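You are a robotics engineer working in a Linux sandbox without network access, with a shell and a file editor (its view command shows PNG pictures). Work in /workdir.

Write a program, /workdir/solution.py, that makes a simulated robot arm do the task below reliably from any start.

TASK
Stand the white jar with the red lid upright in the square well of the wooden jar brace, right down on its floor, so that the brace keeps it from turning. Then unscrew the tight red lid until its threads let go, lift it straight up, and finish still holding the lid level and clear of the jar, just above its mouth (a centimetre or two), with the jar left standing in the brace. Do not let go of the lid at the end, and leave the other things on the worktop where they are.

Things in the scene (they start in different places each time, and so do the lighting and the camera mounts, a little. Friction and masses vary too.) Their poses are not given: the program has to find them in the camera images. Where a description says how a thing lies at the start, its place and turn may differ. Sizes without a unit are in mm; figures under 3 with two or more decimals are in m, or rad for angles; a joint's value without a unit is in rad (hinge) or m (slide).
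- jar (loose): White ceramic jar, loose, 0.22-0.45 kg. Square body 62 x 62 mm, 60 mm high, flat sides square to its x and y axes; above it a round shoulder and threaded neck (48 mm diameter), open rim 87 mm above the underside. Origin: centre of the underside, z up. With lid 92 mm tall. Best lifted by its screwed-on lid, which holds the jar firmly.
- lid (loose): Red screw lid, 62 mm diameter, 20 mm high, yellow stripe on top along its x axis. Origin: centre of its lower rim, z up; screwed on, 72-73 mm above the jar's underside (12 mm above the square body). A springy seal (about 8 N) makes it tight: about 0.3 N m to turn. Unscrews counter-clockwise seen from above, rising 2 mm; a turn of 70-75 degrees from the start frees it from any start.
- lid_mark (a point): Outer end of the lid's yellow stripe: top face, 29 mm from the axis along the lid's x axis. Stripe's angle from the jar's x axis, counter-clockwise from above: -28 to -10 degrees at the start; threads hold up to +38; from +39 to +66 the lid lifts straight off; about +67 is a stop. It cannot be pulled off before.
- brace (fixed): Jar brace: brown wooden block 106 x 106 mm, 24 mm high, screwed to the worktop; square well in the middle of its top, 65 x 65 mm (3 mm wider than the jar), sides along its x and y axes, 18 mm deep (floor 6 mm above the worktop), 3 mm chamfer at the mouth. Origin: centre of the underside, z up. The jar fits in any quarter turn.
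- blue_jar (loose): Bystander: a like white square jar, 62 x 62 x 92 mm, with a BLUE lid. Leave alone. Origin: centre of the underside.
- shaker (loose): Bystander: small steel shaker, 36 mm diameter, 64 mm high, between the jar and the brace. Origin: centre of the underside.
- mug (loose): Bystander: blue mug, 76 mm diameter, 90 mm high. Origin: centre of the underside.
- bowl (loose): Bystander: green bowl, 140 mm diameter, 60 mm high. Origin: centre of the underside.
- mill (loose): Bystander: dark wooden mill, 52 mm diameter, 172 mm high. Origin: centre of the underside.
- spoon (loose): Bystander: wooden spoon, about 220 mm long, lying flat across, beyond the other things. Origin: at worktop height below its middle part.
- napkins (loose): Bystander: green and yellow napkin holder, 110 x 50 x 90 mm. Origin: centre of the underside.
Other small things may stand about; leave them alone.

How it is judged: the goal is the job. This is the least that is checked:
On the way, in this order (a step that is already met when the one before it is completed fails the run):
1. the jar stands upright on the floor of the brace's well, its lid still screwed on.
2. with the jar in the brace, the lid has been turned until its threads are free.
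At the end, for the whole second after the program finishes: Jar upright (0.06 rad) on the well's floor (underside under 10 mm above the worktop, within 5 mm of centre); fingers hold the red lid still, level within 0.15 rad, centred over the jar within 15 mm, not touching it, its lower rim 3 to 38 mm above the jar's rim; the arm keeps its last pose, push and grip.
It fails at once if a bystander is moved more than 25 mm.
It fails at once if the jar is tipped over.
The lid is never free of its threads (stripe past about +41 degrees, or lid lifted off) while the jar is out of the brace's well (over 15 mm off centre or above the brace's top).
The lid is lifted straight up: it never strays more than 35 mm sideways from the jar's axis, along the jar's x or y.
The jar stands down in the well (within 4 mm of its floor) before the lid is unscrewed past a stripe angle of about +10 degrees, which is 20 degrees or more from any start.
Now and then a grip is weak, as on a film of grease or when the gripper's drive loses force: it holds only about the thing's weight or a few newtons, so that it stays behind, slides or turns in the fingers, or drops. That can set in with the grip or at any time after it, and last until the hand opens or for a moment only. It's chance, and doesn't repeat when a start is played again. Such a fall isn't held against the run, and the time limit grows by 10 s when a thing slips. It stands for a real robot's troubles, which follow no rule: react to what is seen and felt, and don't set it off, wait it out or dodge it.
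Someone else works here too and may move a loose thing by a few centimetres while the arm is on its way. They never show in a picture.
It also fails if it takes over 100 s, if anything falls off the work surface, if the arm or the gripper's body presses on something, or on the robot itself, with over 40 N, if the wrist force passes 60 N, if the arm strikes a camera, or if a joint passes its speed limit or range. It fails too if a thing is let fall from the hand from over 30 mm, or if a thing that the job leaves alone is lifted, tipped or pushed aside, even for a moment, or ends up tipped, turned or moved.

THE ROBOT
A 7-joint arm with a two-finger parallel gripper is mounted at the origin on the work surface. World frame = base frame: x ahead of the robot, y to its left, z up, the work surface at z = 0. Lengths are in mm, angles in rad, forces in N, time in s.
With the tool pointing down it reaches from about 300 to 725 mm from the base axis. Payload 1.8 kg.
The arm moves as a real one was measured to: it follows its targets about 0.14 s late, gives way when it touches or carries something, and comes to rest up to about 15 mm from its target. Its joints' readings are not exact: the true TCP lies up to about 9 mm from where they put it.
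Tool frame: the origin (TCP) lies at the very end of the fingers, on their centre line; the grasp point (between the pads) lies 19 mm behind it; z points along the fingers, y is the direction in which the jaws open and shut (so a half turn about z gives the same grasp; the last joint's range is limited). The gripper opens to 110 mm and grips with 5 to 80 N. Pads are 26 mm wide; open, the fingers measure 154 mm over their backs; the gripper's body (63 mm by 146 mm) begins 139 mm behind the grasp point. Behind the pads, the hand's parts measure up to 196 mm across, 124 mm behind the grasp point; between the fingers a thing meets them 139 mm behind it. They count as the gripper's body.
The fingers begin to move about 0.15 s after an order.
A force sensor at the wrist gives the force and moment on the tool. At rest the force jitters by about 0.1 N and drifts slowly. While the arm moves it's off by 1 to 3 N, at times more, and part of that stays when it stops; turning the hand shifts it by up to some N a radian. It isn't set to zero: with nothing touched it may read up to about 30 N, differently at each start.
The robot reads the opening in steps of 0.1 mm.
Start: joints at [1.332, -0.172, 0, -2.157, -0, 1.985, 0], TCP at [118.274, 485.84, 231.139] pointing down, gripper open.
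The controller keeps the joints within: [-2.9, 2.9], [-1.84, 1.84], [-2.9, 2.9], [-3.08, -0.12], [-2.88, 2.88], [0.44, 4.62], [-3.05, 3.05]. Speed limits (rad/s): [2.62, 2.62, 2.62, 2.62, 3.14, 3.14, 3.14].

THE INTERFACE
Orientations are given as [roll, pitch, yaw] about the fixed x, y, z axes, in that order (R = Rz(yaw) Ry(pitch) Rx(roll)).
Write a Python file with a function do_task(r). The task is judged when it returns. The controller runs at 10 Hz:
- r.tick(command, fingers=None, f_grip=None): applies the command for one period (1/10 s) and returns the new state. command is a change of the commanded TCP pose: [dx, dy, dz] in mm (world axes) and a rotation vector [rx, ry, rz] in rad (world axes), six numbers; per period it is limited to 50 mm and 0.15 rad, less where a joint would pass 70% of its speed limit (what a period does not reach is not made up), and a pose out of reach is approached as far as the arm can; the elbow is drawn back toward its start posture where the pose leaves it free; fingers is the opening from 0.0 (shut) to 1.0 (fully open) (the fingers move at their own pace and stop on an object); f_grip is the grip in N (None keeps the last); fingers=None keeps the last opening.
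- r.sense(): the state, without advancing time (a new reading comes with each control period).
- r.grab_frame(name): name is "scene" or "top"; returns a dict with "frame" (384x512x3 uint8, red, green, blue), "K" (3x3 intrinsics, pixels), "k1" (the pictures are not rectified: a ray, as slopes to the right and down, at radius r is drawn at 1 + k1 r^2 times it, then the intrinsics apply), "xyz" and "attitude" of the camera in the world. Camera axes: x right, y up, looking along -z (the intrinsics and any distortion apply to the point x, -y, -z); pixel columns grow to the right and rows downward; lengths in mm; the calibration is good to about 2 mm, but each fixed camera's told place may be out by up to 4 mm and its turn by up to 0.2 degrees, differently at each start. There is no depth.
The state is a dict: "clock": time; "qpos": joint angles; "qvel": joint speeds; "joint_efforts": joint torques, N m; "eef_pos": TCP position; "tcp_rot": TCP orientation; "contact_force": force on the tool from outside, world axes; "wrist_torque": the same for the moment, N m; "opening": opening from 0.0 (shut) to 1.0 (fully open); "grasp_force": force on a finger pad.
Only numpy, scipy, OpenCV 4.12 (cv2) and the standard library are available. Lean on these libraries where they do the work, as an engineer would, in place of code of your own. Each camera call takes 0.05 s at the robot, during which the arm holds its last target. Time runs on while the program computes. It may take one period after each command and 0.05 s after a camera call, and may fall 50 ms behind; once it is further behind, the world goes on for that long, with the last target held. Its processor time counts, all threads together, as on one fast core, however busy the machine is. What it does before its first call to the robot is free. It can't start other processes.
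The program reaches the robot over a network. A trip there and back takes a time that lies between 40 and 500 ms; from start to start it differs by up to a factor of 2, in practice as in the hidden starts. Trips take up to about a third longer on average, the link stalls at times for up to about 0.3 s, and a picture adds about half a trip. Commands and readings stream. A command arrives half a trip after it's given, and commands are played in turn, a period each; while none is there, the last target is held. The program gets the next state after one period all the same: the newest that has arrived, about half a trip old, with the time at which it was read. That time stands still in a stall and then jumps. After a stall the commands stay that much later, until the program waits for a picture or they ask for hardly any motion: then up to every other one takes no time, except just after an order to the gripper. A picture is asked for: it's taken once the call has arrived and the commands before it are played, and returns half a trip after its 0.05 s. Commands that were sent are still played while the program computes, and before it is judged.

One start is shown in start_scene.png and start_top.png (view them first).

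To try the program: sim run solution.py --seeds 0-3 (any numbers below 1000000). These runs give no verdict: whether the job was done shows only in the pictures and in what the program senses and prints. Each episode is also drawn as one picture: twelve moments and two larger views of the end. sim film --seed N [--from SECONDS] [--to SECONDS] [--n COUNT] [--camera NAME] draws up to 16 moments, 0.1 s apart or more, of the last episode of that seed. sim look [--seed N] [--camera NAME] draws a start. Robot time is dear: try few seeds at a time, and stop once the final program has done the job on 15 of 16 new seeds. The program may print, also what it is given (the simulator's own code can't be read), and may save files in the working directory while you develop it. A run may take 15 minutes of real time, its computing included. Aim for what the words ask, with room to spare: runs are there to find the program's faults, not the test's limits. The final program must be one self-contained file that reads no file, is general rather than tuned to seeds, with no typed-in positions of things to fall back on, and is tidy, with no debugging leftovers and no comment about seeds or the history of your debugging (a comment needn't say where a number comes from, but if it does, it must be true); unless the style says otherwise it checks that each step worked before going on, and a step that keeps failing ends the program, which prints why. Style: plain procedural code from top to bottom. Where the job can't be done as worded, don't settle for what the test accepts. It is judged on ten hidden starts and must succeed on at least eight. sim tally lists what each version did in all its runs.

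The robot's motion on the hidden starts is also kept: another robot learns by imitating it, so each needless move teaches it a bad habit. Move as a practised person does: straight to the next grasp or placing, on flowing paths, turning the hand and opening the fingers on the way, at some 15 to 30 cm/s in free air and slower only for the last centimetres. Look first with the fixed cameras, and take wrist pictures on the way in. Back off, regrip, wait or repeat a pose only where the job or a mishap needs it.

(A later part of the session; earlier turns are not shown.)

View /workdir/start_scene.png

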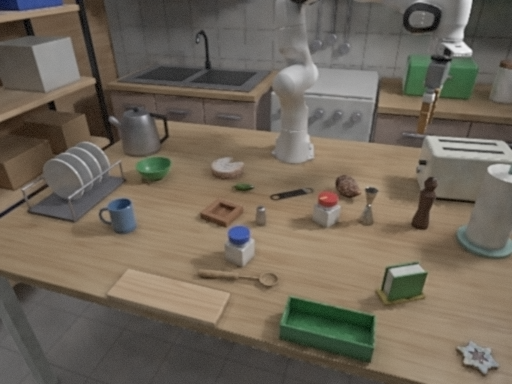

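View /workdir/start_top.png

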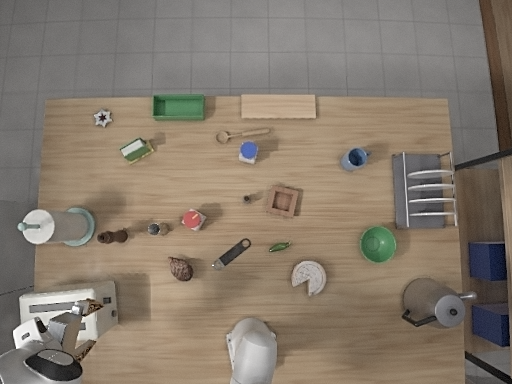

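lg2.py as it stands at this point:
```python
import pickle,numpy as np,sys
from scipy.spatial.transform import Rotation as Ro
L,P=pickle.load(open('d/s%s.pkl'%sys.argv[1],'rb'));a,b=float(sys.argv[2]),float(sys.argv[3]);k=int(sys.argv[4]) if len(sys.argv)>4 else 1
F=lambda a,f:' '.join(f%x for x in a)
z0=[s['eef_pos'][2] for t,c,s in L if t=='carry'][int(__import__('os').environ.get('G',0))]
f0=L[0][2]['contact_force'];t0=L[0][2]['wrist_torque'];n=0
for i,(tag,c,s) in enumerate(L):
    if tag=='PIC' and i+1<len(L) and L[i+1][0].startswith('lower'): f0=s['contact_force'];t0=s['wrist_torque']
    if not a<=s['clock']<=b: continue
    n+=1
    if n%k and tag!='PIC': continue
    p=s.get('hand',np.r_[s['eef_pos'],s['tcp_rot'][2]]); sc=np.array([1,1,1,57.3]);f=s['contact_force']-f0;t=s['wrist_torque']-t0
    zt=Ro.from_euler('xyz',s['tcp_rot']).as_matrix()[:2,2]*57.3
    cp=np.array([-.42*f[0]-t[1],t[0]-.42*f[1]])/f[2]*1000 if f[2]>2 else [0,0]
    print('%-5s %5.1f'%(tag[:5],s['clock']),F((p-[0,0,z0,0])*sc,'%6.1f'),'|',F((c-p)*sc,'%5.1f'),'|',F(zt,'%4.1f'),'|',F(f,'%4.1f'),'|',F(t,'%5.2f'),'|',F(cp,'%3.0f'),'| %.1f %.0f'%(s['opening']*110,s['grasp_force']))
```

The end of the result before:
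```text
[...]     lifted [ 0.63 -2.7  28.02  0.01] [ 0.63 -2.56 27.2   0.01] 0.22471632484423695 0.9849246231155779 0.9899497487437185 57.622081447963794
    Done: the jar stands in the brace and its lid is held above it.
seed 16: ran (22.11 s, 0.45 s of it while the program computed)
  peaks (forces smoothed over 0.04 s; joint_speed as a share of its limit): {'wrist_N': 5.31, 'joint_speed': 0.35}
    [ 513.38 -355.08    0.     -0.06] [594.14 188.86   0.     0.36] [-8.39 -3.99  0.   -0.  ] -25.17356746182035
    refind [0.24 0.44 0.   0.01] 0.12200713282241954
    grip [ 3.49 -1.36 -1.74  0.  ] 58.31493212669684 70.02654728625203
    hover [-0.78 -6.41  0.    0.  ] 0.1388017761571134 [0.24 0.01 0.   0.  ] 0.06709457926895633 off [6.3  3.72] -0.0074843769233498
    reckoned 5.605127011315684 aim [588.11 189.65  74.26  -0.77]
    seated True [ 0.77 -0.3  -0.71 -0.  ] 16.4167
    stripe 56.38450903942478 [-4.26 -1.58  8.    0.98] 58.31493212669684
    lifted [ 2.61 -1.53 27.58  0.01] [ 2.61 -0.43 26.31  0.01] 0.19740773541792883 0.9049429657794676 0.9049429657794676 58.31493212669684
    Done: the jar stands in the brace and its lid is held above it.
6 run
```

```bash
cd /workdir && python3 lg2.py 4 9.5 32 2 | cut -c1-150
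```

```bash
cd /workdir && python3 lg2.py 8 9.5 35 2 | awk '$5<34 || $1=="PIC"' | cut -c1-150
```

```text
carry   9.6  456.6 -165.2   82.7  -18.4 |   4.4  -3.7 -26.2   1.1 | -0.7  0.5 |  0.7  0.0 -2.9 | -0.22 -0.11  0.05 |   0   0 | 57.4 70
carry   9.8  454.6 -166.2   62.9  -18.0 |   6.4  -2.8  -6.9   0.6 | -0.9  0.1 |  0.4  0.4 -4.2 |  0.03 -0.14  0.04 |   0   0 | 57.4 70
PIC    10.4  453.3 -167.7   47.6  -17.7 |   7.7  -1.2   8.4   0.3 | -1.4 -0.4 |  0.0  0.0  0.0 |  0.00  0.00  0.00 |   0   0 | 57.4 70
lower  10.7  453.3 -167.6   47.6  -17.7 |  13.7  -1.2   3.2   1.9 | -1.4 -0.5 | -0.1 -0.1  0.1 |  0.02 -0.01 -0.00 |   0   0 | 57.4 70
lower  10.9  453.6 -167.6   47.7  -17.3 |  13.6  -1.3  -2.1   1.5 | -1.4 -0.5 |  0.0  0.0 -0.3 |  0.02  0.04 -0.01 |   0   0 | 57.4 70
lower  11.1  456.5 -167.0   46.2  -16.3 |  11.4  -2.1  -5.7   0.6 | -1.1 -0.5 |  0.0  0.0  0.7 |  0.02  0.01 -0.01 |   0   0 | 57.4 70
lower  11.3  458.2 -166.8   40.5  -16.1 |  10.7  -3.0  -5.3   0.4 | -1.2 -0.5 | -0.2 -0.1 -0.4 |  0.03  0.00 -0.01 |   0   0 | 57.4 70
lower  11.5  459.1 -167.6   35.3  -16.0 |   9.7  -0.9  -2.5   0.1 | -1.3 -0.6 |  0.3  0.1 -0.7 |  0.02  0.02 -0.01 |   0   0 | 57.4 70
lower  11.7  460.3 -168.6   30.0  -16.0 |   8.3  -0.3  -0.7   0.1 | -1.3 -0.6 |  0.4  0.4 -0.2 | -0.00 -0.01 -0.00 |   0   0 | 57.4 70
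lower  11.9  460.7 -168.4   27.1  -16.0 |   7.6  -0.2  -1.2   0.1 | -1.3 -0.6 | -0.2 -0.1  0.7 |  0.01  0.01 -0.01 |   0   0 | 57.4 70
lower  12.1  461.4 -167.9   25.2  -16.0 |   6.2  -0.3  -1.8   0.0 | -1.3 -0.6 |  0.3 -0.1  0.2 |  0.03  0.00 -0.00 |   0   0 | 57.4 70
lower  12.3  461.5 -167.7   24.8  -16.0 |   5.4  -0.7  -3.9   0.1 | -1.3 -0.5 | -1.1  0.8  4.3 |  0.13  0.46 -0.04 |  -2 -49 | 57.4 70
lower  12.5  461.5 -167.6   24.6  -16.0 |   4.6  -0.4  -6.4   0.1 | -1.3 -0.6 | -1.6  0.9  6.6 |  0.18  0.69 -0.06 |  -1 -33 | 57.4 70
lower  12.7  461.5 -167.4   24.3  -16.1 |   3.4   0.1  -7.6   0.1 | -1.2 -0.5 | -2.2  1.5  8.7 |  0.28  0.92 -0.07 |   2 -41 | 57.4 70
lower  12.9  461.5 -167.0   23.9  -16.1 |   1.8   0.7  -7.0   0.1 | -1.2 -0.5 | -2.9  1.7 10.8 |  0.35  1.11 -0.07 |  12 -32 | 57.4 70
lower  13.1  461.4 -166.4   23.4  -16.0 |  -0.2   1.4  -5.0   0.1 | -1.2 -0.5 | -3.1  1.9 11.8 |  0.43  1.18 -0.07 |   9 -33 | 57.4 70
lower  13.3  461.2 -165.7   22.9  -16.0 |  -2.2   2.1  -2.3   0.0 | -1.2 -0.5 | -3.6  2.3 12.6 |  0.41  1.18 -0.07 |  25 -43 | 57.4 70
seat   13.5  460.8 -165.5   22.8  -16.0 |  -2.9   2.6  -0.2   0.0 | -1.2 -0.5 | -2.6  1.4 11.7 |  0.21  1.04 -0.07 |   4 -32 | 57.4 70
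seat   13.7  460.1 -165.6   22.9  -16.0 |  -0.2   1.8   9.5   0.0 | -1.1 -0.5 | -2.0  0.6  9.8 | -0.08  0.71 -0.07 |  11 -36 | 57.4 70
seat   13.9  459.7 -165.9   23.0  -16.1 |   3.5   0.5  25.6  -0.0 | -1.0 -0.6 | -1.1 -0.3  7.5 | -0.36  0.42 -0.05 |   4 -32 | 57.4 70
seat   14.1  460.1 -167.0   24.2  -16.2 |   4.6   0.9  31.5   0.1 | -0.8 -0.6 |  1.2 -0.5  2.0 | -0.41 -0.26  0.00 |   0   0 | 57.4 70
seat   14.3  459.1 -165.8   27.0  -16.1 |   5.7  -0.3  29.0  -0.0 | -1.0 -0.5 | -0.7 -0.2 -1.2 |  0.04  0.08 -0.01 |   0   0 | 57.4 70
seat   14.5  460.4 -165.7   35.6  -16.1 |   4.3  -0.4  20.5  -0.1 | -1.1 -0.5 |  0.5 -0.4  1.2 |  0.01  0.01 -0.00 |   0   0 | 57.4 70
PIC    15.1  461.6 -166.5   40.3  -16.1 |   3.2   0.4  15.8  -0.0 | -0.9 -0.6 |  0.0  0.0  0.0 |  0.00  0.00  0.00 |   0   0 | 57.4 70
lower  15.2  461.6 -166.5   40.3  -16.1 |   2.5   2.6  15.0  -0.5 | -0.9 -0.6 | -0.3  0.4  0.2 | -0.00  0.01 -0.00 |   0   0 | 57.4 70
lower  15.4  461.6 -166.5   40.3  -16.1 |   2.5   2.6  13.4  -0.5 | -0.9 -0.6 | -0.1  0.3  0.2 |  0.00  0.00  0.00 |   0   0 | 57.4 70
lower  15.6  461.7 -165.8   40.3  -16.0 |   2.3   1.9  11.8  -0.5 | -0.9 -0.6 | -0.2  0.2  0.2 |  0.00  0.00  0.00 |   0   0 | 57.4 70
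lower  15.8  462.1 -164.9   40.3  -16.0 |   1.3   1.7   9.3  -1.0 | -0.9 -0.5 | -0.2  0.3  0.4 |  0.01  0.01 -0.00 |   0   0 | 57.4 70
lower  16.0  462.1 -164.9   40.3  -16.0 |   0.9   1.6   5.9  -1.1 | -0.9 -0.5 | -0.3  0.3  0.2 | -0.00  0.01 -0.00 |   0   0 | 57.4 70
lower  16.2  462.0 -164.8   40.2  -16.0 |   0.6   1.6   2.5  -1.1 | -0.9 -0.5 | -0.3  0.3  0.5 | -0.01 -0.01  0.00 |   0   0 | 57.4 70
lower  16.4  459.7 -164.0   38.5  -16.1 |   2.8   0.3   0.8  -1.3 | -1.1 -0.4 | -0.3  0.5  0.2 | -0.03 -0.01  0.00 |   0   0 | 57.4 70
lower  16.6  456.8 -162.9   36.0  -16.1 |   7.4  -1.1   0.8  -1.3 | -1.3 -0.3 |  0.7 -0.2  0.4 | -0.01 -0.02 -0.00 |   0   0 | 57.4 70
lower  16.8  455.9 -162.7   33.9  -16.2 |  10.1  -1.9   1.3  -1.4 | -1.3 -0.3 | -0.4  0.2  0.6 | -0.02 -0.01  0.00 |   0   0 | 57.4 70
lower  17.0  455.8 -162.9   32.1  -16.3 |  11.5  -2.4   1.5  -1.4 | -1.2 -0.3 | -0.3  0.1  0.8 | -0.02  0.02  0.00 |   0   0 | 57.4 70
lower  17.2  456.9 -163.0   29.9  -16.3 |  11.9  -2.5   2.2  -1.4 | -1.2 -0.3 | -0.1  0.4  0.7 | -0.02 -0.01  0.01 |   0   0 | 57.4 70
lower  17.4  457.5 -163.5   27.5  -16.3 |  12.1  -2.6   2.9  -1.5 | -1.2 -0.3 | -0.2  0.1  0.5 | -0.03 -0.01  0.01 |   0   0 | 57.4 70
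lower  17.6  458.2 -163.7   25.7  -16.4 |  12.4  -2.4   3.2  -1.5 | -1.1 -0.3 |  0.1  0.1  0.5 | -0.02 -0.01 -0.00 |   0   0 | 57.4 70
lower  17.8  458.8 -163.7   23.8  -16.4 |  12.4  -2.6   3.4  -1.5 | -1.1 -0.3 |  0.1  0.3  1.0 | -0.02 -0.01 -0.00 |   0   0 | 57.4 70
lower  18.0  459.3 -163.9   22.2  -16.5 |  12.4  -2.5   3.4  -1.4 | -1.1 -0.3 | -0.0  0.5  0.7 | -0.02  0.03  0.01 |   0   0 | 57.4 70
lower  18.2  459.3 -164.0   22.0  -16.5 |  12.4  -2.3   1.1  -1.4 | -1.1 -0.3 | -1.0  0.2  2.8 |  0.06  0.27  0.02 |  59 -13 | 57.4 70
lower  18.4  459.4 -164.1   22.0  -16.5 |  11.8  -2.2  -2.3  -1.4 | -1.1 -0.3 | -1.2  0.3  3.1 |  0.09  0.35  0.03 |  49  -8 | 57.4 70
lower  18.6  459.4 -164.2   21.9  -16.5 |  10.9  -2.1  -5.6  -1.4 | -1.1 -0.3 | -1.8  0.4  4.8 |  0.17  0.57  0.05 |  37   3 | 57.4 70
lower  18.8  459.4 -164.3   21.7  -16.5 |   9.5  -1.8  -8.1  -1.4 | -1.1 -0.3 | -2.6  0.7  6.7 |  0.27  0.79  0.07 |  48  -7 | 57.4 70
lower  19.0  459.4 -164.6   21.5  -16.5 |   7.5  -1.3  -9.3  -1.4 | -1.1 -0.3 | -3.0  0.5  8.5 |  0.34  0.96  0.08 |  36  15 | 57.4 70
lower  19.2  459.3 -165.2   21.1  -16.6 |   5.3  -0.4  -9.1  -1.3 | -1.1 -0.3 | -3.5  0.6  9.4 |  0.31  1.11  0.09 |  40   5 | 57.4 70
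lower  19.4  459.1 -165.7   20.7  -16.7 |   3.1   0.2  -8.3  -1.2 | -1.1 -0.3 | -3.8  0.5 10.6 |  0.29  1.18  0.10 |  38   8 | 57.4 70
lower  19.6  458.6 -166.3   20.2  -16.8 |   0.8   1.0  -6.3  -1.1 | -1.1 -0.3 | -3.7  0.8 11.9 |  0.37  1.18  0.11 |  30   1 | 57.4 71
seat   19.8  458.3 -166.5   19.9  -16.8 |  -0.3   1.5  -4.2  -1.1 | -1.1 -0.3 | -3.9  1.2 12.8 |  0.50  1.14  0.11 |  39   1 | 57.4 71
seat   20.0  458.0 -166.6   19.7  -16.9 |   0.5   1.4   6.0  -0.7 | -1.1 -0.3 | -3.3  1.2 12.9 |  0.57  1.00  0.11 |  30   5 | 57.4 71
seat   20.2  457.9 -166.3   19.8  -16.9 |   1.6   0.9  24.3  -0.0 | -1.0 -0.2 | -2.5  1.2 11.0 |  0.50  0.73  0.09 |  30   0 | 57.4 71
seat   20.4  458.8 -165.5   20.9  -16.8 |   1.2  -0.0  33.9   0.2 | -0.9 -0.2 | -1.5  1.5  5.8 |  0.65  0.44  0.08 |  33   3 | 57.4 70
seat   20.6  458.4 -164.0   23.4  -16.7 |   1.7  -1.6  32.6   0.2 | -0.9 -0.2 |  0.1  0.1 -0.2 | -0.03 -0.02 -0.00 |   0   0 | 57.4 70
seat   20.8  456.6 -163.6   30.2  -16.7 |   3.5  -2.0  25.8   0.2 | -1.1 -0.1 | -0.3  0.2  0.1 | -0.03  0.03  0.01 |   0   0 | 57.4 70
PIC    21.5  457.6 -163.8   40.8  -16.7 |   2.4  -1.8  15.2   0.2 | -0.8 -0.2 |  0.0  0.0  0.0 |  0.00  0.00  0.00 |   0   0 | 57.4 70
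lower  21.8  457.6 -163.8   40.8  -16.7 |   1.6  -2.3  11.8   0.6 | -0.8 -0.2 | -0.2  0.2  0.2 | -0.01 -0.00 -0.00 |   0   0 | 57.4 70
lower  21.9  457.6 -163.8   40.8  -16.7 |   1.6  -2.3   8.4   0.6 | -0.8 -0.2 |  0.0  0.1  0.2 | -0.01 -0.02 -0.01 |   0   0 | 57.4 70
lower  22.1  457.5 -164.1   40.8  -16.6 |   1.3  -2.1   5.0   0.6 | -0.8 -0.2 |  0.3  0.2  0.0 | -0.00 -0.01 -0.01 |   0   0 | 57.4 70
lower  22.3  457.4 -164.3   40.8  -16.6 |   1.2  -1.8   1.6   0.6 | -0.8 -0.2 |  0.5  0.0 -0.1 | -0.02 -0.03 -0.02 |   0   0 | 57.4 70
lower  22.6  455.6 -163.8   39.5  -16.5 |   3.2  -2.4  -0.5   0.5 | -1.0 -0.2 |  0.5  0.0  0.1 | -0.01 -0.04 -0.00 |   0   0 | 57.4 70
lower  22.7  452.9 -163.0   37.3  -16.4 |   7.4  -3.7  -0.8   0.4 | -1.2 -0.1 | -0.1  0.0  0.4 | -0.02 -0.02 -0.00 |   0   0 | 57.4 70
lower  22.9  452.2 -162.7   34.7  -16.3 |   9.8  -4.7   0.2   0.4 | -1.2 -0.1 |  0.5 -0.3 -0.2 | -0.00 -0.02 -0.01 |   0   0 | 57.4 70
lower  23.2  452.9 -162.9   31.4  -16.3 |  10.2  -4.8   2.0   0.4 | -1.1 -0.1 |  0.1  0.2  0.1 | -0.02 -0.03 -0.00 |   0   0 | 57.4 70
lower  23.3  453.6 -163.2   29.1  -16.3 |  10.6  -4.8   2.6   0.3 | -1.1 -0.1 |  0.4  0.1 -0.0 | -0.02 -0.04 -0.00 |   0   0 | 57.4 70
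lower  23.5  454.1 -163.4   27.4  -16.3 |  10.9  -4.8   2.7   0.3 | -1.1 -0.1 |  0.0  0.2  0.2 | -0.01 -0.03 -0.00 |   0   0 | 57.4 70
lower  23.8  454.9 -163.7   25.3  -16.3 |  10.8  -4.8   3.2   0.3 | -1.1 -0.1 |  0.1 -0.1  0.3 | -0.01 -0.03 -0.00 |   0   0 | 57.4 70
lower  23.9  455.4 -163.8   23.7  -16.3 |  10.6  -4.7   3.2   0.3 | -1.1 -0.2 |  0.2 -0.1  0.4 |  0.01 -0.02 -0.01 |   0   0 | 57.4 70
lower  24.2  456.0 -163.9   23.3  -16.3 |  10.3  -4.7   0.2   0.3 | -1.0 -0.2 |  0.1  0.1  1.7 |  0.02  0.13 -0.01 |   0   0 | 57.4 70
lower  24.4  456.4 -164.0   23.1  -16.3 |   9.9  -4.6  -2.9   0.3 | -1.0 -0.2 | -0.1  0.2  2.5 |  0.05  0.19 -0.02 | -65 -12 | 57.4 70
lower  24.6  457.2 -164.1   22.5  -16.3 |   9.0  -4.3  -5.8   0.2 | -0.9 -0.2 | -0.6  0.9  4.5 |  0.10  0.39 -0.03 | -33 -58 | 57.4 70
lower  24.7  457.5 -164.3   22.4  -16.3 |   8.5  -3.8  -8.4   0.2 | -0.9 -0.2 | -1.1  0.7  6.2 |  0.20  0.61 -0.03 | -25 -14 | 57.4 70
lower  25.0  457.7 -164.4   22.2  -16.3 |   7.5  -3.3  -9.8   0.2 | -0.9 -0.2 | -1.8  0.7  8.2 |  0.30  0.84 -0.03 |  -9   2 | 57.4 70
lower  25.1  457.9 -164.6   22.0  -16.3 |   6.0  -2.9  -9.9   0.3 | -0.8 -0.2 | -2.4  0.8  9.8 |  0.31  0.98 -0.02 |   3  -1 | 57.4 70
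lower  25.3  458.1 -164.8   21.9  -16.3 |   4.1  -2.3  -9.1   0.3 | -0.8 -0.3 | -2.5  0.8 10.0 |  0.33  1.04 -0.00 |   1   1 | 57.4 70
lower  25.5  458.1 -164.8   21.9  -16.3 |   2.3  -1.9  -8.3   0.3 | -0.8 -0.3 | -2.4  0.6 10.4 |  0.35  1.01 -0.01 |   1   8 | 57.4 70
seat   25.7  458.1 -164.9   21.8  -16.3 |   1.5  -1.7  -6.9   0.3 | -0.8 -0.3 | -2.3  0.9 10.6 |  0.36  0.94 -0.01 |   4  -0 | 57.4 70
seat   25.9  458.1 -164.9   21.7  -16.3 |   2.2  -0.9   3.1   0.2 | -0.8 -0.3 | -2.1  0.7 11.0 |  0.37  0.88 -0.01 |  -1   7 | 57.4 70
seat   26.1  458.1 -164.9   21.7  -16.3 |   3.4   0.3  21.5   0.1 | -0.8 -0.3 | -1.7  0.9 11.2 |  0.37  0.87 -0.00 | -12  -1 | 57.4 70
seat   26.3  458.2 -164.9   22.0  -16.3 |   4.0   1.0  32.5  -0.0 | -0.8 -0.3 | -2.7  0.8  8.4 |  0.43  1.03 -0.00 |  15  10 | 57.4 70
seat   26.5  456.6 -163.6   23.6  -16.2 |   5.7  -0.2  32.4  -0.1 | -1.0 -0.2 | -0.4 -0.3 -0.5 |  0.01  0.09 -0.01 |   0   0 | 57.4 70
seat   26.8  458.3 -163.0   32.8  -16.1 |   4.0  -0.8  23.2  -0.3 | -1.0 -0.2 |  0.7 -0.1 -0.6 |  0.00 -0.03 -0.01 |   0   0 | 57.4 70
PIC    27.4  459.6 -163.1   40.5  -16.1 |   2.7  -0.7  15.5  -0.3 | -0.8 -0.3 |  0.0  0.0  0.0 |  0.00  0.00  0.00 |   0   0 | 57.4 70
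lower  27.6  459.6 -163.1   40.5  -16.1 |   1.6  -0.1  12.2  -0.7 | -0.8 -0.3 |  0.2 -0.1  0.0 |  0.00 -0.00 -0.01 |   0   0 | 57.4 70
lower  27.9  459.6 -163.1   40.5  -16.1 |   1.6  -0.1   8.8  -0.7 | -0.8 -0.3 |  0.2  0.0 -0.1 |  0.01  0.00 -0.01 |   0   0 | 57.4 70
lower  28.1  459.6 -163.1   40.5  -16.1 |   1.1   0.2   5.4  -0.9 | -0.8 -0.3 |  0.3 -0.1  0.2 | -0.00  0.00 -0.00 |   0   0 | 57.4 70
lower  28.3  459.4 -163.0   40.3  -16.1 |   0.9   0.4   2.1  -1.1 | -0.8 -0.3 |  0.6 -0.0  0.1 | -0.00 -0.03 -0.01 |   0   0 | 57.4 70
lower  28.5  457.5 -162.4   38.9  -16.1 |   3.0  -0.3   0.1  -1.1 | -1.0 -0.2 |  0.5 -0.2  0.2 | -0.02 -0.03 -0.00 |   0   0 | 57.4 70
lower  28.6  454.7 -161.4   36.7  -16.1 |   7.3  -1.6  -0.1  -1.3 | -1.3 -0.1 | -0.1 -0.4  0.7 |  0.00 -0.01 -0.01 |   0   0 | 57.4 70
lower  28.9  453.7 -161.0   34.1  -16.1 |  10.1  -2.6   0.8  -1.5 | -1.2 -0.1 |  0.3  0.2  0.1 | -0.01 -0.01 -0.00 |   0   0 | 57.4 70
lower  29.1  454.0 -161.0   31.7  -16.1 |  11.2  -3.0   1.6  -1.6 | -1.2 -0.1 |  0.2 -0.4  0.1 |  0.00 -0.02 -0.01 |   0   0 | 57.4 70
lower  29.2  454.8 -161.3   29.5  -16.2 |  11.6  -3.0   2.3  -1.6 | -1.1 -0.2 |  0.1 -0.6 -0.3 | -0.00 -0.03 -0.01 |   0   0 | 57.4 70
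lower  29.4  455.5 -161.6   27.3  -16.3 |  11.9  -3.1   2.8  -1.6 | -1.1 -0.2 |  0.4  0.3  0.3 |  0.00 -0.02 -0.01 |   0   0 | 57.4 70
lower  29.6  456.1 -161.8   25.4  -16.4 |  12.0  -3.0   3.1  -1.5 | -1.1 -0.2 |  0.2  0.2 -0.2 | -0.02 -0.02 -0.00 |   0   0 | 57.4 70
lower  29.8  456.7 -162.0   23.8  -16.5 |  12.0  -2.9   3.2  -1.4 | -1.1 -0.2 |  0.1 -0.7  0.4 | -0.01 -0.03 -0.01 |   0   0 | 57.4 70
lower  30.1  457.3 -162.2   23.2  -16.6 |  11.7  -2.8   1.2  -1.3 | -1.0 -0.2 | -0.0 -0.1  1.4 |  0.07  0.11 -0.01 |   0   0 | 57.4 70
lower  30.2  457.6 -162.3   22.9  -16.6 |  11.3  -2.7  -1.9  -1.3 | -1.0 -0.2 | -0.2  0.3  2.2 |  0.10  0.18 -0.02 | -38  -7 | 57.4 70
lower  30.5  458.3 -162.4   22.5  -16.6 |  10.7  -2.4  -4.9  -1.3 | -0.9 -0.2 | -0.0  0.5  3.9 |  0.14  0.35 -0.03 | -85 -22 | 57.4 70
lower  30.6  458.5 -162.5   22.4  -16.6 |  10.3  -2.3  -7.9  -1.3 | -0.9 -0.2 | -1.2  0.4  5.8 |  0.15  0.61 -0.02 | -20  -3 | 57.4 70
lower  30.8  458.6 -162.5   22.3  -16.6 |   9.2  -2.1  -9.7  -1.3 | -0.9 -0.2 | -2.0  0.3  7.9 |  0.13  0.88 -0.01 |  -4   2 | 57.4 70
lower  31.1  458.8 -162.7   22.1  -16.6 |   7.5  -1.9 -10.0  -1.3 | -0.9 -0.3 | -2.4  0.2  9.2 |  0.22  1.09  0.00 |  -8  15 | 57.4 70
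lower  31.2  459.0 -162.9   21.9  -16.6 |   5.6  -1.7  -9.6  -1.3 | -0.9 -0.3 | -2.9  0.2 10.1 |  0.26  1.13  0.01 |   7  17 | 57.4 70
lower  31.4  459.0 -163.0   21.9  -16.6 |   3.7  -1.5  -8.7  -1.2 | -0.9 -0.3 | -2.9  0.6 10.1 |  0.33  1.10  0.01 |  11   9 | 57.4 70
lower  31.7  459.0 -163.1   21.8  -16.6 |   1.7  -1.3  -7.8  -1.2 | -0.8 -0.3 | -2.8  0.6 10.7 |  0.37  1.01  0.01 |  15  13 | 57.4 70
seat   31.9  459.0 -163.2   21.8  -16.6 |   2.0  -1.3  -3.6  -1.1 | -0.8 -0.3 | -2.1  0.7 10.7 |  0.44  0.93  0.02 |  -3  12 | 57.4 70
```

```text
PIC    10.9  565.9 -198.5   44.8  -23.1 |   7.0  -1.5  11.3   0.0 | -1.3 -0.4 |  0.0  0.0  0.0 |  0.00  0.00  0.00 |   0   0 | 58.0 70
lower  12.2  572.2 -194.3   31.2  -18.1 |   7.0 -10.9  -1.0   1.4 | -1.0  0.1 | -1.3  0.8  0.4 | -0.00  0.01  0.00 |   0   0 | 58.0 70
lower  12.3  572.6 -195.9   26.7  -17.3 |   5.2 -12.1   2.0   0.2 | -1.0  0.2 | -0.4  1.0 -0.0 | -0.02  0.01  0.00 |   0   0 | 58.0 70
lower  12.5  572.7 -196.5   25.2  -17.3 |   4.0 -11.4   1.1  -0.2 | -0.9  0.4 | -2.1  1.0  5.2 |  0.30  0.72 -0.02 |  34 -23 | 58.0 70
lower  12.7  572.6 -196.5   25.0  -17.4 |   2.4 -10.8  -1.1  -0.2 | -0.9  0.5 | -2.6  2.0  7.3 |  0.60  0.94 -0.01 |  23 -32 | 58.0 70
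lower  13.0  572.6 -196.7   25.0  -17.5 |   0.5  -9.2  -2.0  -0.1 | -0.8  0.7 | -2.8  2.7  8.5 |  0.92  0.96  0.01 |  24 -23 | 58.0 70
lower  13.1  572.6 -196.5   24.9  -17.5 |  -1.6  -7.5  -2.1  -0.0 | -0.8  0.8 | -3.2  2.5  9.5 |  0.80  1.15  0.00 |  19 -28 | 58.0 70
lower  13.3  572.6 -196.3   24.8  -17.6 |  -4.1  -5.7  -1.7   0.0 | -0.8  0.9 | -3.7  2.3  9.8 |  0.65  1.26 -0.01 |  29 -31 | 58.0 70
lower  13.5  572.6 -196.3   24.9  -17.6 |  -6.7  -4.2  -1.1  -0.0 | -0.8  0.9 | -3.4  1.8  9.8 |  0.59  1.24 -0.02 |  20 -17 | 58.0 70
seat   13.8  571.6 -196.0   24.5  -17.4 |  -4.7  -4.0   3.3  -0.3 | -0.8  0.9 | -2.7  1.5  9.1 |  0.31  0.87 -0.01 |  31 -34 | 58.0 70
seat   13.9  571.2 -195.9   24.3  -17.2 |  -0.6  -2.0  18.2  -0.9 | -0.7  0.8 | -1.9  1.4  8.5 |  0.17  0.69 -0.02 |  15 -51 | 58.0 70
seat   14.1  570.8 -195.8   24.1  -17.1 |   2.9  -0.5  30.0  -1.3 | -0.5  0.7 | -1.7  0.9  7.3 |  0.02  0.44 -0.01 |  38 -51 | 58.0 70
seat   14.4  571.2 -195.9   24.7  -17.1 |   3.0  -0.1  31.3  -1.4 | -0.4  0.6 |  0.1 -0.4  1.9 | -0.43 -0.15 -0.01 |   0   0 | 58.0 70
seat   14.6  572.2 -193.0   27.5  -17.4 |   1.9  -3.0  28.5  -1.1 | -0.3  0.7 | -0.9  0.6 -0.5 | -0.07  0.10 -0.00 |   0   0 | 58.0 70
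PIC    15.3  575.1 -189.9   39.8  -17.7 |  -0.9  -6.1  16.2  -0.8 | -0.2  0.7 |  0.0  0.0  0.0 |  0.00  0.00  0.00 |   0   0 | 58.0 70
lower  17.4  566.4 -193.1   33.9  -20.4 |   4.4  -8.1   6.1  -0.4 | -0.9  1.0 |  0.2  0.2 -0.0 |  0.00 -0.05 -0.00 |   0   0 | 58.0 70
lower  17.6  566.5 -193.6   33.6  -20.4 |   5.0  -9.3   4.8  -0.5 | -0.8  0.9 | -0.2 -0.0  0.0 | -0.01 -0.04 -0.00 |   0   0 | 58.0 70
lower  17.8  566.7 -194.1   33.4  -20.4 |   6.0  -9.2   3.4  -0.4 | -0.8  0.9 |  0.0  0.2  0.1 | -0.02 -0.02 -0.00 |   0   0 | 58.0 70
lower  18.0  567.5 -193.5   32.2  -20.3 |   6.6  -9.6   3.0  -0.4 | -0.7  0.9 | -0.0  0.2  0.2 |  0.02 -0.05 -0.01 |   0   0 | 58.0 70
lower  18.1  567.5 -194.2   30.9  -20.4 |   7.0 -10.1   2.7  -0.4 | -0.7  0.9 |  0.1  0.1  0.2 | -0.01 -0.03 -0.00 |   0   0 | 58.0 70
lower  18.4  568.0 -194.7   28.4  -20.4 |   7.7  -8.8   3.6  -0.3 | -0.7  0.9 |  0.4  0.1  0.1 | -0.01 -0.03 -0.02 |   0   0 | 58.0 70
lower  18.6  568.4 -194.3   27.0  -20.3 |   7.7  -9.8   3.4  -0.4 | -0.7  0.9 |  0.3  0.0  0.4 |  0.01 -0.04 -0.01 |   0   0 | 58.0 70
lower  18.8  568.9 -195.1   25.1  -20.4 |   7.7  -9.5   3.7  -0.3 | -0.7  0.9 |  0.3  0.0  1.0 |  0.05 -0.01 -0.02 |   0   0 | 58.0 70
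lower  19.0  569.1 -195.0   24.9  -20.2 |   8.2  -8.7   1.4  -0.4 | -0.7  0.8 | -0.4  0.2  1.7 | -0.04  0.12 -0.00 |   0   0 | 58.0 70
lower  19.2  569.4 -195.2   24.6  -20.3 |   7.8  -8.4  -1.7  -0.4 | -0.7  0.8 | -1.1  0.4  0.5 |  0.08  0.11 -0.00 |   0   0 | 58.0 70
lower  19.4  569.9 -195.9   22.1  -20.2 |   7.0  -7.7  -2.6  -0.4 | -0.7  0.8 | -0.7  0.1  5.0 |  0.21  0.27  0.03 |   4  37 | 58.0 70
lower  19.6  570.1 -195.9   22.2  -20.2 |   6.1  -7.7  -5.4  -0.4 | -0.6  0.8 | -1.3  0.1  4.8 |  0.15  0.39  0.04 |  29  22 | 58.0 70
lower  19.8  570.3 -195.9   22.1  -20.2 |   5.2  -7.6  -8.2  -0.4 | -0.6  0.8 | -1.5  0.0  5.8 |  0.16  0.53  0.05 |  19  25 | 58.0 70
lower  20.0  570.4 -196.2   21.9  -20.3 |   3.9  -7.4 -10.0  -0.4 | -0.6  0.8 | -2.3 -0.1  7.2 |  0.23  0.66  0.07 |  40  36 | 58.0 70
lower  20.2  570.4 -196.6   21.7  -20.3 |   2.3  -7.0 -10.8  -0.3 | -0.6  0.8 | -2.5  0.1  7.7 |  0.24  0.75  0.08 |  41  27 | 58.0 70
lower  20.4  570.4 -197.6   21.0  -20.4 |   0.5  -6.0 -10.6  -0.3 | -0.5  0.7 | -2.7 -0.3  9.4 |  0.25  0.85  0.09 |  31  38 | 58.0 70
lower  20.6  570.4 -198.4   20.5  -20.4 |  -1.5  -5.3  -9.7  -0.2 | -0.5  0.7 | -2.7 -0.6 10.2 |  0.27  0.88  0.09 |  27  50 | 58.0 70
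lower  20.8  570.3 -199.0   20.1  -20.5 |  -3.4  -4.7  -8.2  -0.2 | -0.4  0.7 | -2.8  0.0 11.3 |  0.34  0.90  0.09 |  25  29 | 58.0 70
seat   21.0  570.2 -199.4   19.8  -20.5 |  -2.9  -3.8  -3.8  -0.1 | -0.4  0.7 | -3.0 -0.2 12.5 |  0.41  0.89  0.11 |  30  40 | 58.0 70
seat   21.2  570.1 -199.7   19.6  -20.5 |  -1.5  -1.7  12.1   0.1 | -0.4  0.7 | -2.6  0.2 12.1 |  0.49  0.82  0.09 |  22  32 | 58.0 70
seat   21.4  570.2 -199.7   19.7  -20.5 |  -0.1   0.4  29.2   0.2 | -0.4  0.7 | -2.6  0.1 11.2 |  0.49  0.81  0.11 |  25  40 | 58.0 70
seat   21.6  570.9 -198.4   21.0  -20.4 |  -0.2  -0.0  34.7   0.2 | -0.3  0.7 | -2.4  0.3  5.4 |  0.51  0.65  0.08 |  68  70 | 58.0 70
seat   21.8  571.4 -194.5   24.0  -20.1 |  -0.6  -3.9  32.0  -0.2 | -0.3  0.8 | -0.2 -0.1 -0.0 |  0.01 -0.07 -0.00 |   0   0 | 58.0 70
seat   22.0  571.2 -192.4   32.8  -19.9 |  -0.5  -6.0  23.2  -0.4 | -0.3  0.8 |  0.6  0.1 -0.0 |  0.01  0.01 -0.01 |   0   0 | 58.0 70
PIC    22.6  571.7 -192.3   40.3  -19.8 |  -0.9  -6.0  15.7  -0.4 | -0.2  0.8 |  0.0  0.0  0.0 |  0.00  0.00  0.00 |   0   0 | 58.0 70
lower  24.6  562.0 -196.1   33.2  -20.5 |   3.8  -8.6   5.0  -0.4 | -0.8  1.0 |  0.1 -0.2  0.1 | -0.01 -0.04 -0.00 |   0   0 | 58.0 70
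lower  24.8  561.7 -196.1   31.9  -20.5 |   6.0  -8.7   4.6  -0.4 | -0.8  1.0 | -0.1 -0.5  0.2 | -0.00 -0.03 -0.01 |   0   0 | 58.0 70
lower  25.0  562.0 -196.2   31.7  -20.5 |   7.1  -9.0   3.3  -0.4 | -0.7  1.0 |  0.3 -0.1  0.2 |  0.00 -0.04 -0.00 |   0   0 | 58.0 70
lower  25.1  562.6 -196.4   30.6  -20.5 |   7.9  -8.9   2.7  -0.3 | -0.7  1.0 |  0.3 -0.2 -0.1 | -0.00 -0.04 -0.01 |   0   0 | 58.0 70
lower  25.4  563.1 -196.7   28.0  -20.5 |   8.7  -8.6   3.7  -0.3 | -0.7  1.0 |  0.4 -0.3  0.1 | -0.00 -0.03 -0.00 |   0   0 | 58.0 70
lower  25.6  563.5 -196.9   25.9  -20.5 |   9.3  -8.5   4.2  -0.2 | -0.7  1.0 |  0.1 -0.5 -0.1 | -0.01 -0.04  0.00 |   0   0 | 58.0 70
lower  25.8  564.1 -197.0   25.3  -20.5 |   9.6  -8.4   3.2  -0.2 | -0.6  0.9 | -0.1 -0.3  1.1 | -0.01  0.14 -0.00 |   0   0 | 58.0 70
lower  26.0  564.3 -197.0   25.1  -20.4 |   9.9  -8.1   0.9  -0.3 | -0.6  0.9 | -0.3 -0.3  2.3 | -0.01  0.18 -0.00 | -27  58 | 58.0 70
lower  26.1  564.4 -197.0   25.1  -20.4 |   9.7  -8.1  -2.4  -0.3 | -0.6  0.9 | -0.3 -0.3  2.9 | -0.00  0.22 -0.00 | -30  36 | 58.0 70
lower  26.4  564.9 -197.1   24.7  -20.4 |   9.0  -8.1  -5.5  -0.4 | -0.6  0.8 | -0.4 -0.0  4.3 | -0.01  0.38 -0.02 | -45  -1 | 58.0 70
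lower  26.6  565.4 -197.1   24.5  -20.3 |   8.3  -8.1  -8.4  -0.4 | -0.5  0.8 | -0.9  0.4  5.3 |  0.06  0.45 -0.03 | -17 -18 | 58.0 70
lower  26.7  566.2 -197.1   24.0  -20.3 |   7.2  -8.0 -10.2  -0.4 | -0.5  0.8 | -0.8  0.4  6.6 |  0.16  0.49 -0.03 | -26  -4 | 58.0 70
lower  27.0  567.6 -196.7   23.2  -20.2 |   5.5  -8.0 -10.8  -0.5 | -0.3  0.7 | -0.8  0.7  8.1 |  0.30  0.51 -0.05 | -23  -0 | 58.0 70
lower  27.1  568.0 -196.7   23.0  -20.2 |   4.6  -7.8 -11.0  -0.5 | -0.3  0.7 | -1.0  0.4  9.2 |  0.25  0.70 -0.04 | -29   8 | 58.0 70
lower  27.4  568.2 -196.8   22.8  -20.2 |   3.7  -7.6 -10.5  -0.5 | -0.3  0.7 | -1.4  0.4 10.2 |  0.25  0.79 -0.04 | -18   9 | 58.0 70
lower  27.6  568.3 -196.9   22.8  -20.2 |   2.6  -7.5  -9.6  -0.5 | -0.2  0.7 | -1.7  0.1 10.2 |  0.22  0.84 -0.04 | -13  16 | 58.0 70
seat   27.8  568.3 -196.9   22.7  -20.2 |   2.6  -7.0  -5.4  -0.4 | -0.2  0.7 | -1.5  0.2 10.2 |  0.22  0.83 -0.04 | -21  11 | 58.0 70
seat   27.9  568.3 -196.9   22.7  -20.2 |   2.5  -5.0  10.3  -0.3 | -0.2  0.7 | -1.8  0.1 10.3 |  0.22  0.84 -0.04 |  -8  18 | 58.0 70
seat   28.2  568.3 -196.9   22.8  -20.2 |   2.5  -2.9  27.0  -0.2 | -0.2  0.7 | -1.3  0.1 10.4 |  0.23  0.84 -0.04 | -29  18 | 58.0 70
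seat   28.4  568.6 -197.0   23.0  -20.2 |   2.2  -2.0  32.8  -0.2 | -0.2  0.7 | -2.1  0.1  7.9 |  0.18  1.05 -0.04 | -18  18 | 58.0 70
seat   28.6  566.1 -196.7   24.9  -20.1 |   4.7  -2.2  31.1  -0.3 | -0.6  0.7 | -1.3 -0.8  0.7 | -0.11  0.62 -0.01 |   0   0 | 58.0 70
seat   28.8  570.1 -195.4   32.3  -19.9 |   0.7  -3.5  23.7  -0.5 | -0.4  0.7 |  0.2 -0.4 -0.1 |  0.02 -0.04  0.00 |   0   0 | 58.0 70
PIC    29.3  571.3 -194.5   39.9  -19.8 |  -0.6  -4.4  16.1  -0.6 | -0.2  0.7 |  0.0  0.0  0.0 |  0.00  0.00  0.00 |   0   0 | 58.0 70
lower  31.3  562.6 -196.8   33.3  -20.4 |   3.6  -8.4   4.8  -0.9 | -0.9  0.9 | -0.2 -0.3  0.4 | -0.01 -0.04  0.00 |   0   0 | 58.0 70
lower  31.5  562.3 -196.7   32.0  -20.4 |   5.8  -8.8   4.5  -0.9 | -0.8  0.9 |  0.1 -0.4  0.3 | -0.01 -0.03  0.00 |   0   0 | 58.0 70
lower  31.6  562.4 -196.7   31.7  -20.4 |   7.1  -9.2   3.2  -0.9 | -0.8  0.9 | -0.0  0.0  0.5 |  0.00 -0.04  0.00 |   0   0 | 58.0 70
lower  31.9  563.1 -197.0   30.4  -20.4 |   7.9  -9.2   3.0  -0.9 | -0.7  0.8 | -0.2 -0.1  0.5 | -0.01 -0.04  0.00 |   0   0 | 58.0 70
lower  32.0  563.5 -197.2   28.4  -20.4 |   8.6  -9.1   3.4  -0.9 | -0.7  0.8 | -0.0 -0.2  0.2 | -0.01 -0.03 -0.00 |   0   0 | 58.0 70
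lower  32.3  564.0 -197.4   26.0  -20.4 |   9.2  -9.1   4.1  -0.8 | -0.7  0.8 | -0.1 -0.1  0.5 | -0.00 -0.03 -0.00 |   0   0 | 58.0 70
lower  32.5  564.6 -197.6   25.2  -20.4 |   9.1  -8.9   2.4  -0.8 | -0.7  0.8 | -0.4  0.1  1.5 |  0.10  0.09 -0.01 |   0   0 | 58.0 70
lower  32.7  564.8 -197.7   25.1  -20.4 |   8.9  -8.8  -0.9  -0.8 | -0.7  0.8 | -0.4  0.7  2.8 |  0.15  0.10 -0.02 |  33 -55 | 58.0 70
lower  32.8  565.1 -197.8   25.0  -20.4 |   8.5  -8.5  -4.1  -0.8 | -0.6  0.8 | -0.2  0.3  3.3 |  0.23  0.15 -0.02 | -15  27 | 58.0 70
lower  33.1  565.9 -198.1   24.6  -20.4 |   7.6  -8.1  -7.1  -0.8 | -0.5  0.7 | -0.6  1.4  5.2 |  0.38  0.27 -0.04 |  -6 -38 | 58.0 70
lower  33.3  566.6 -198.1   24.2  -20.4 |   6.7  -7.4  -9.1  -0.8 | -0.5  0.7 | -0.5  1.1  6.2 |  0.41  0.34 -0.05 | -21  -5 | 58.0 70
lower  33.4  567.7 -198.0   23.5  -20.4 |   5.5  -6.8 -10.1  -0.8 | -0.4  0.7 | -0.8  1.6  7.6 |  0.51  0.38 -0.06 |  -3 -23 | 58.0 70
lower  33.7  568.6 -197.8   22.9  -20.5 |   4.3  -5.9 -10.0  -0.8 | -0.3  0.7 | -1.0  1.2  9.2 |  0.42  0.55 -0.06 | -14  -8 | 58.0 70
lower  33.9  568.8 -197.8   22.8  -20.5 |   3.6  -5.3  -9.7  -0.7 | -0.2  0.7 | -0.9  1.1  9.9 |  0.44  0.60 -0.05 | -22  -1 | 58.0 70
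lower  34.1  568.9 -197.8   22.8  -20.5 |   2.9  -4.8  -9.0  -0.7 | -0.2  0.7 | -1.3  0.6 10.1 |  0.35  0.67 -0.05 | -13  10 | 58.0 70
seat   34.2  568.9 -197.7   22.8  -20.5 |   2.8  -4.4  -4.8  -0.6 | -0.2  0.7 | -1.3  0.7 10.1 |  0.32  0.71 -0.04 | -16   4 | 58.0 70
seat   34.5  569.0 -197.7   22.8  -20.5 |   2.5  -2.6  10.9  -0.3 | -0.2  0.7 | -1.4  0.4 10.1 |  0.29  0.73 -0.03 | -13  14 | 58.0 70
seat   34.6  569.0 -197.7   22.8  -20.5 |   2.2  -0.8  27.5   0.1 | -0.2  0.7 | -1.4  0.7  9.9 |  0.24  0.76 -0.04 | -19  -5 | 58.0 70
seat   34.8  569.1 -197.6   23.0  -20.5 |   1.9  -0.2  32.8   0.2 | -0.2  0.7 | -2.3  0.5  7.4 |  0.07  0.95 -0.02 |  -0 -18 | 58.0 70
```

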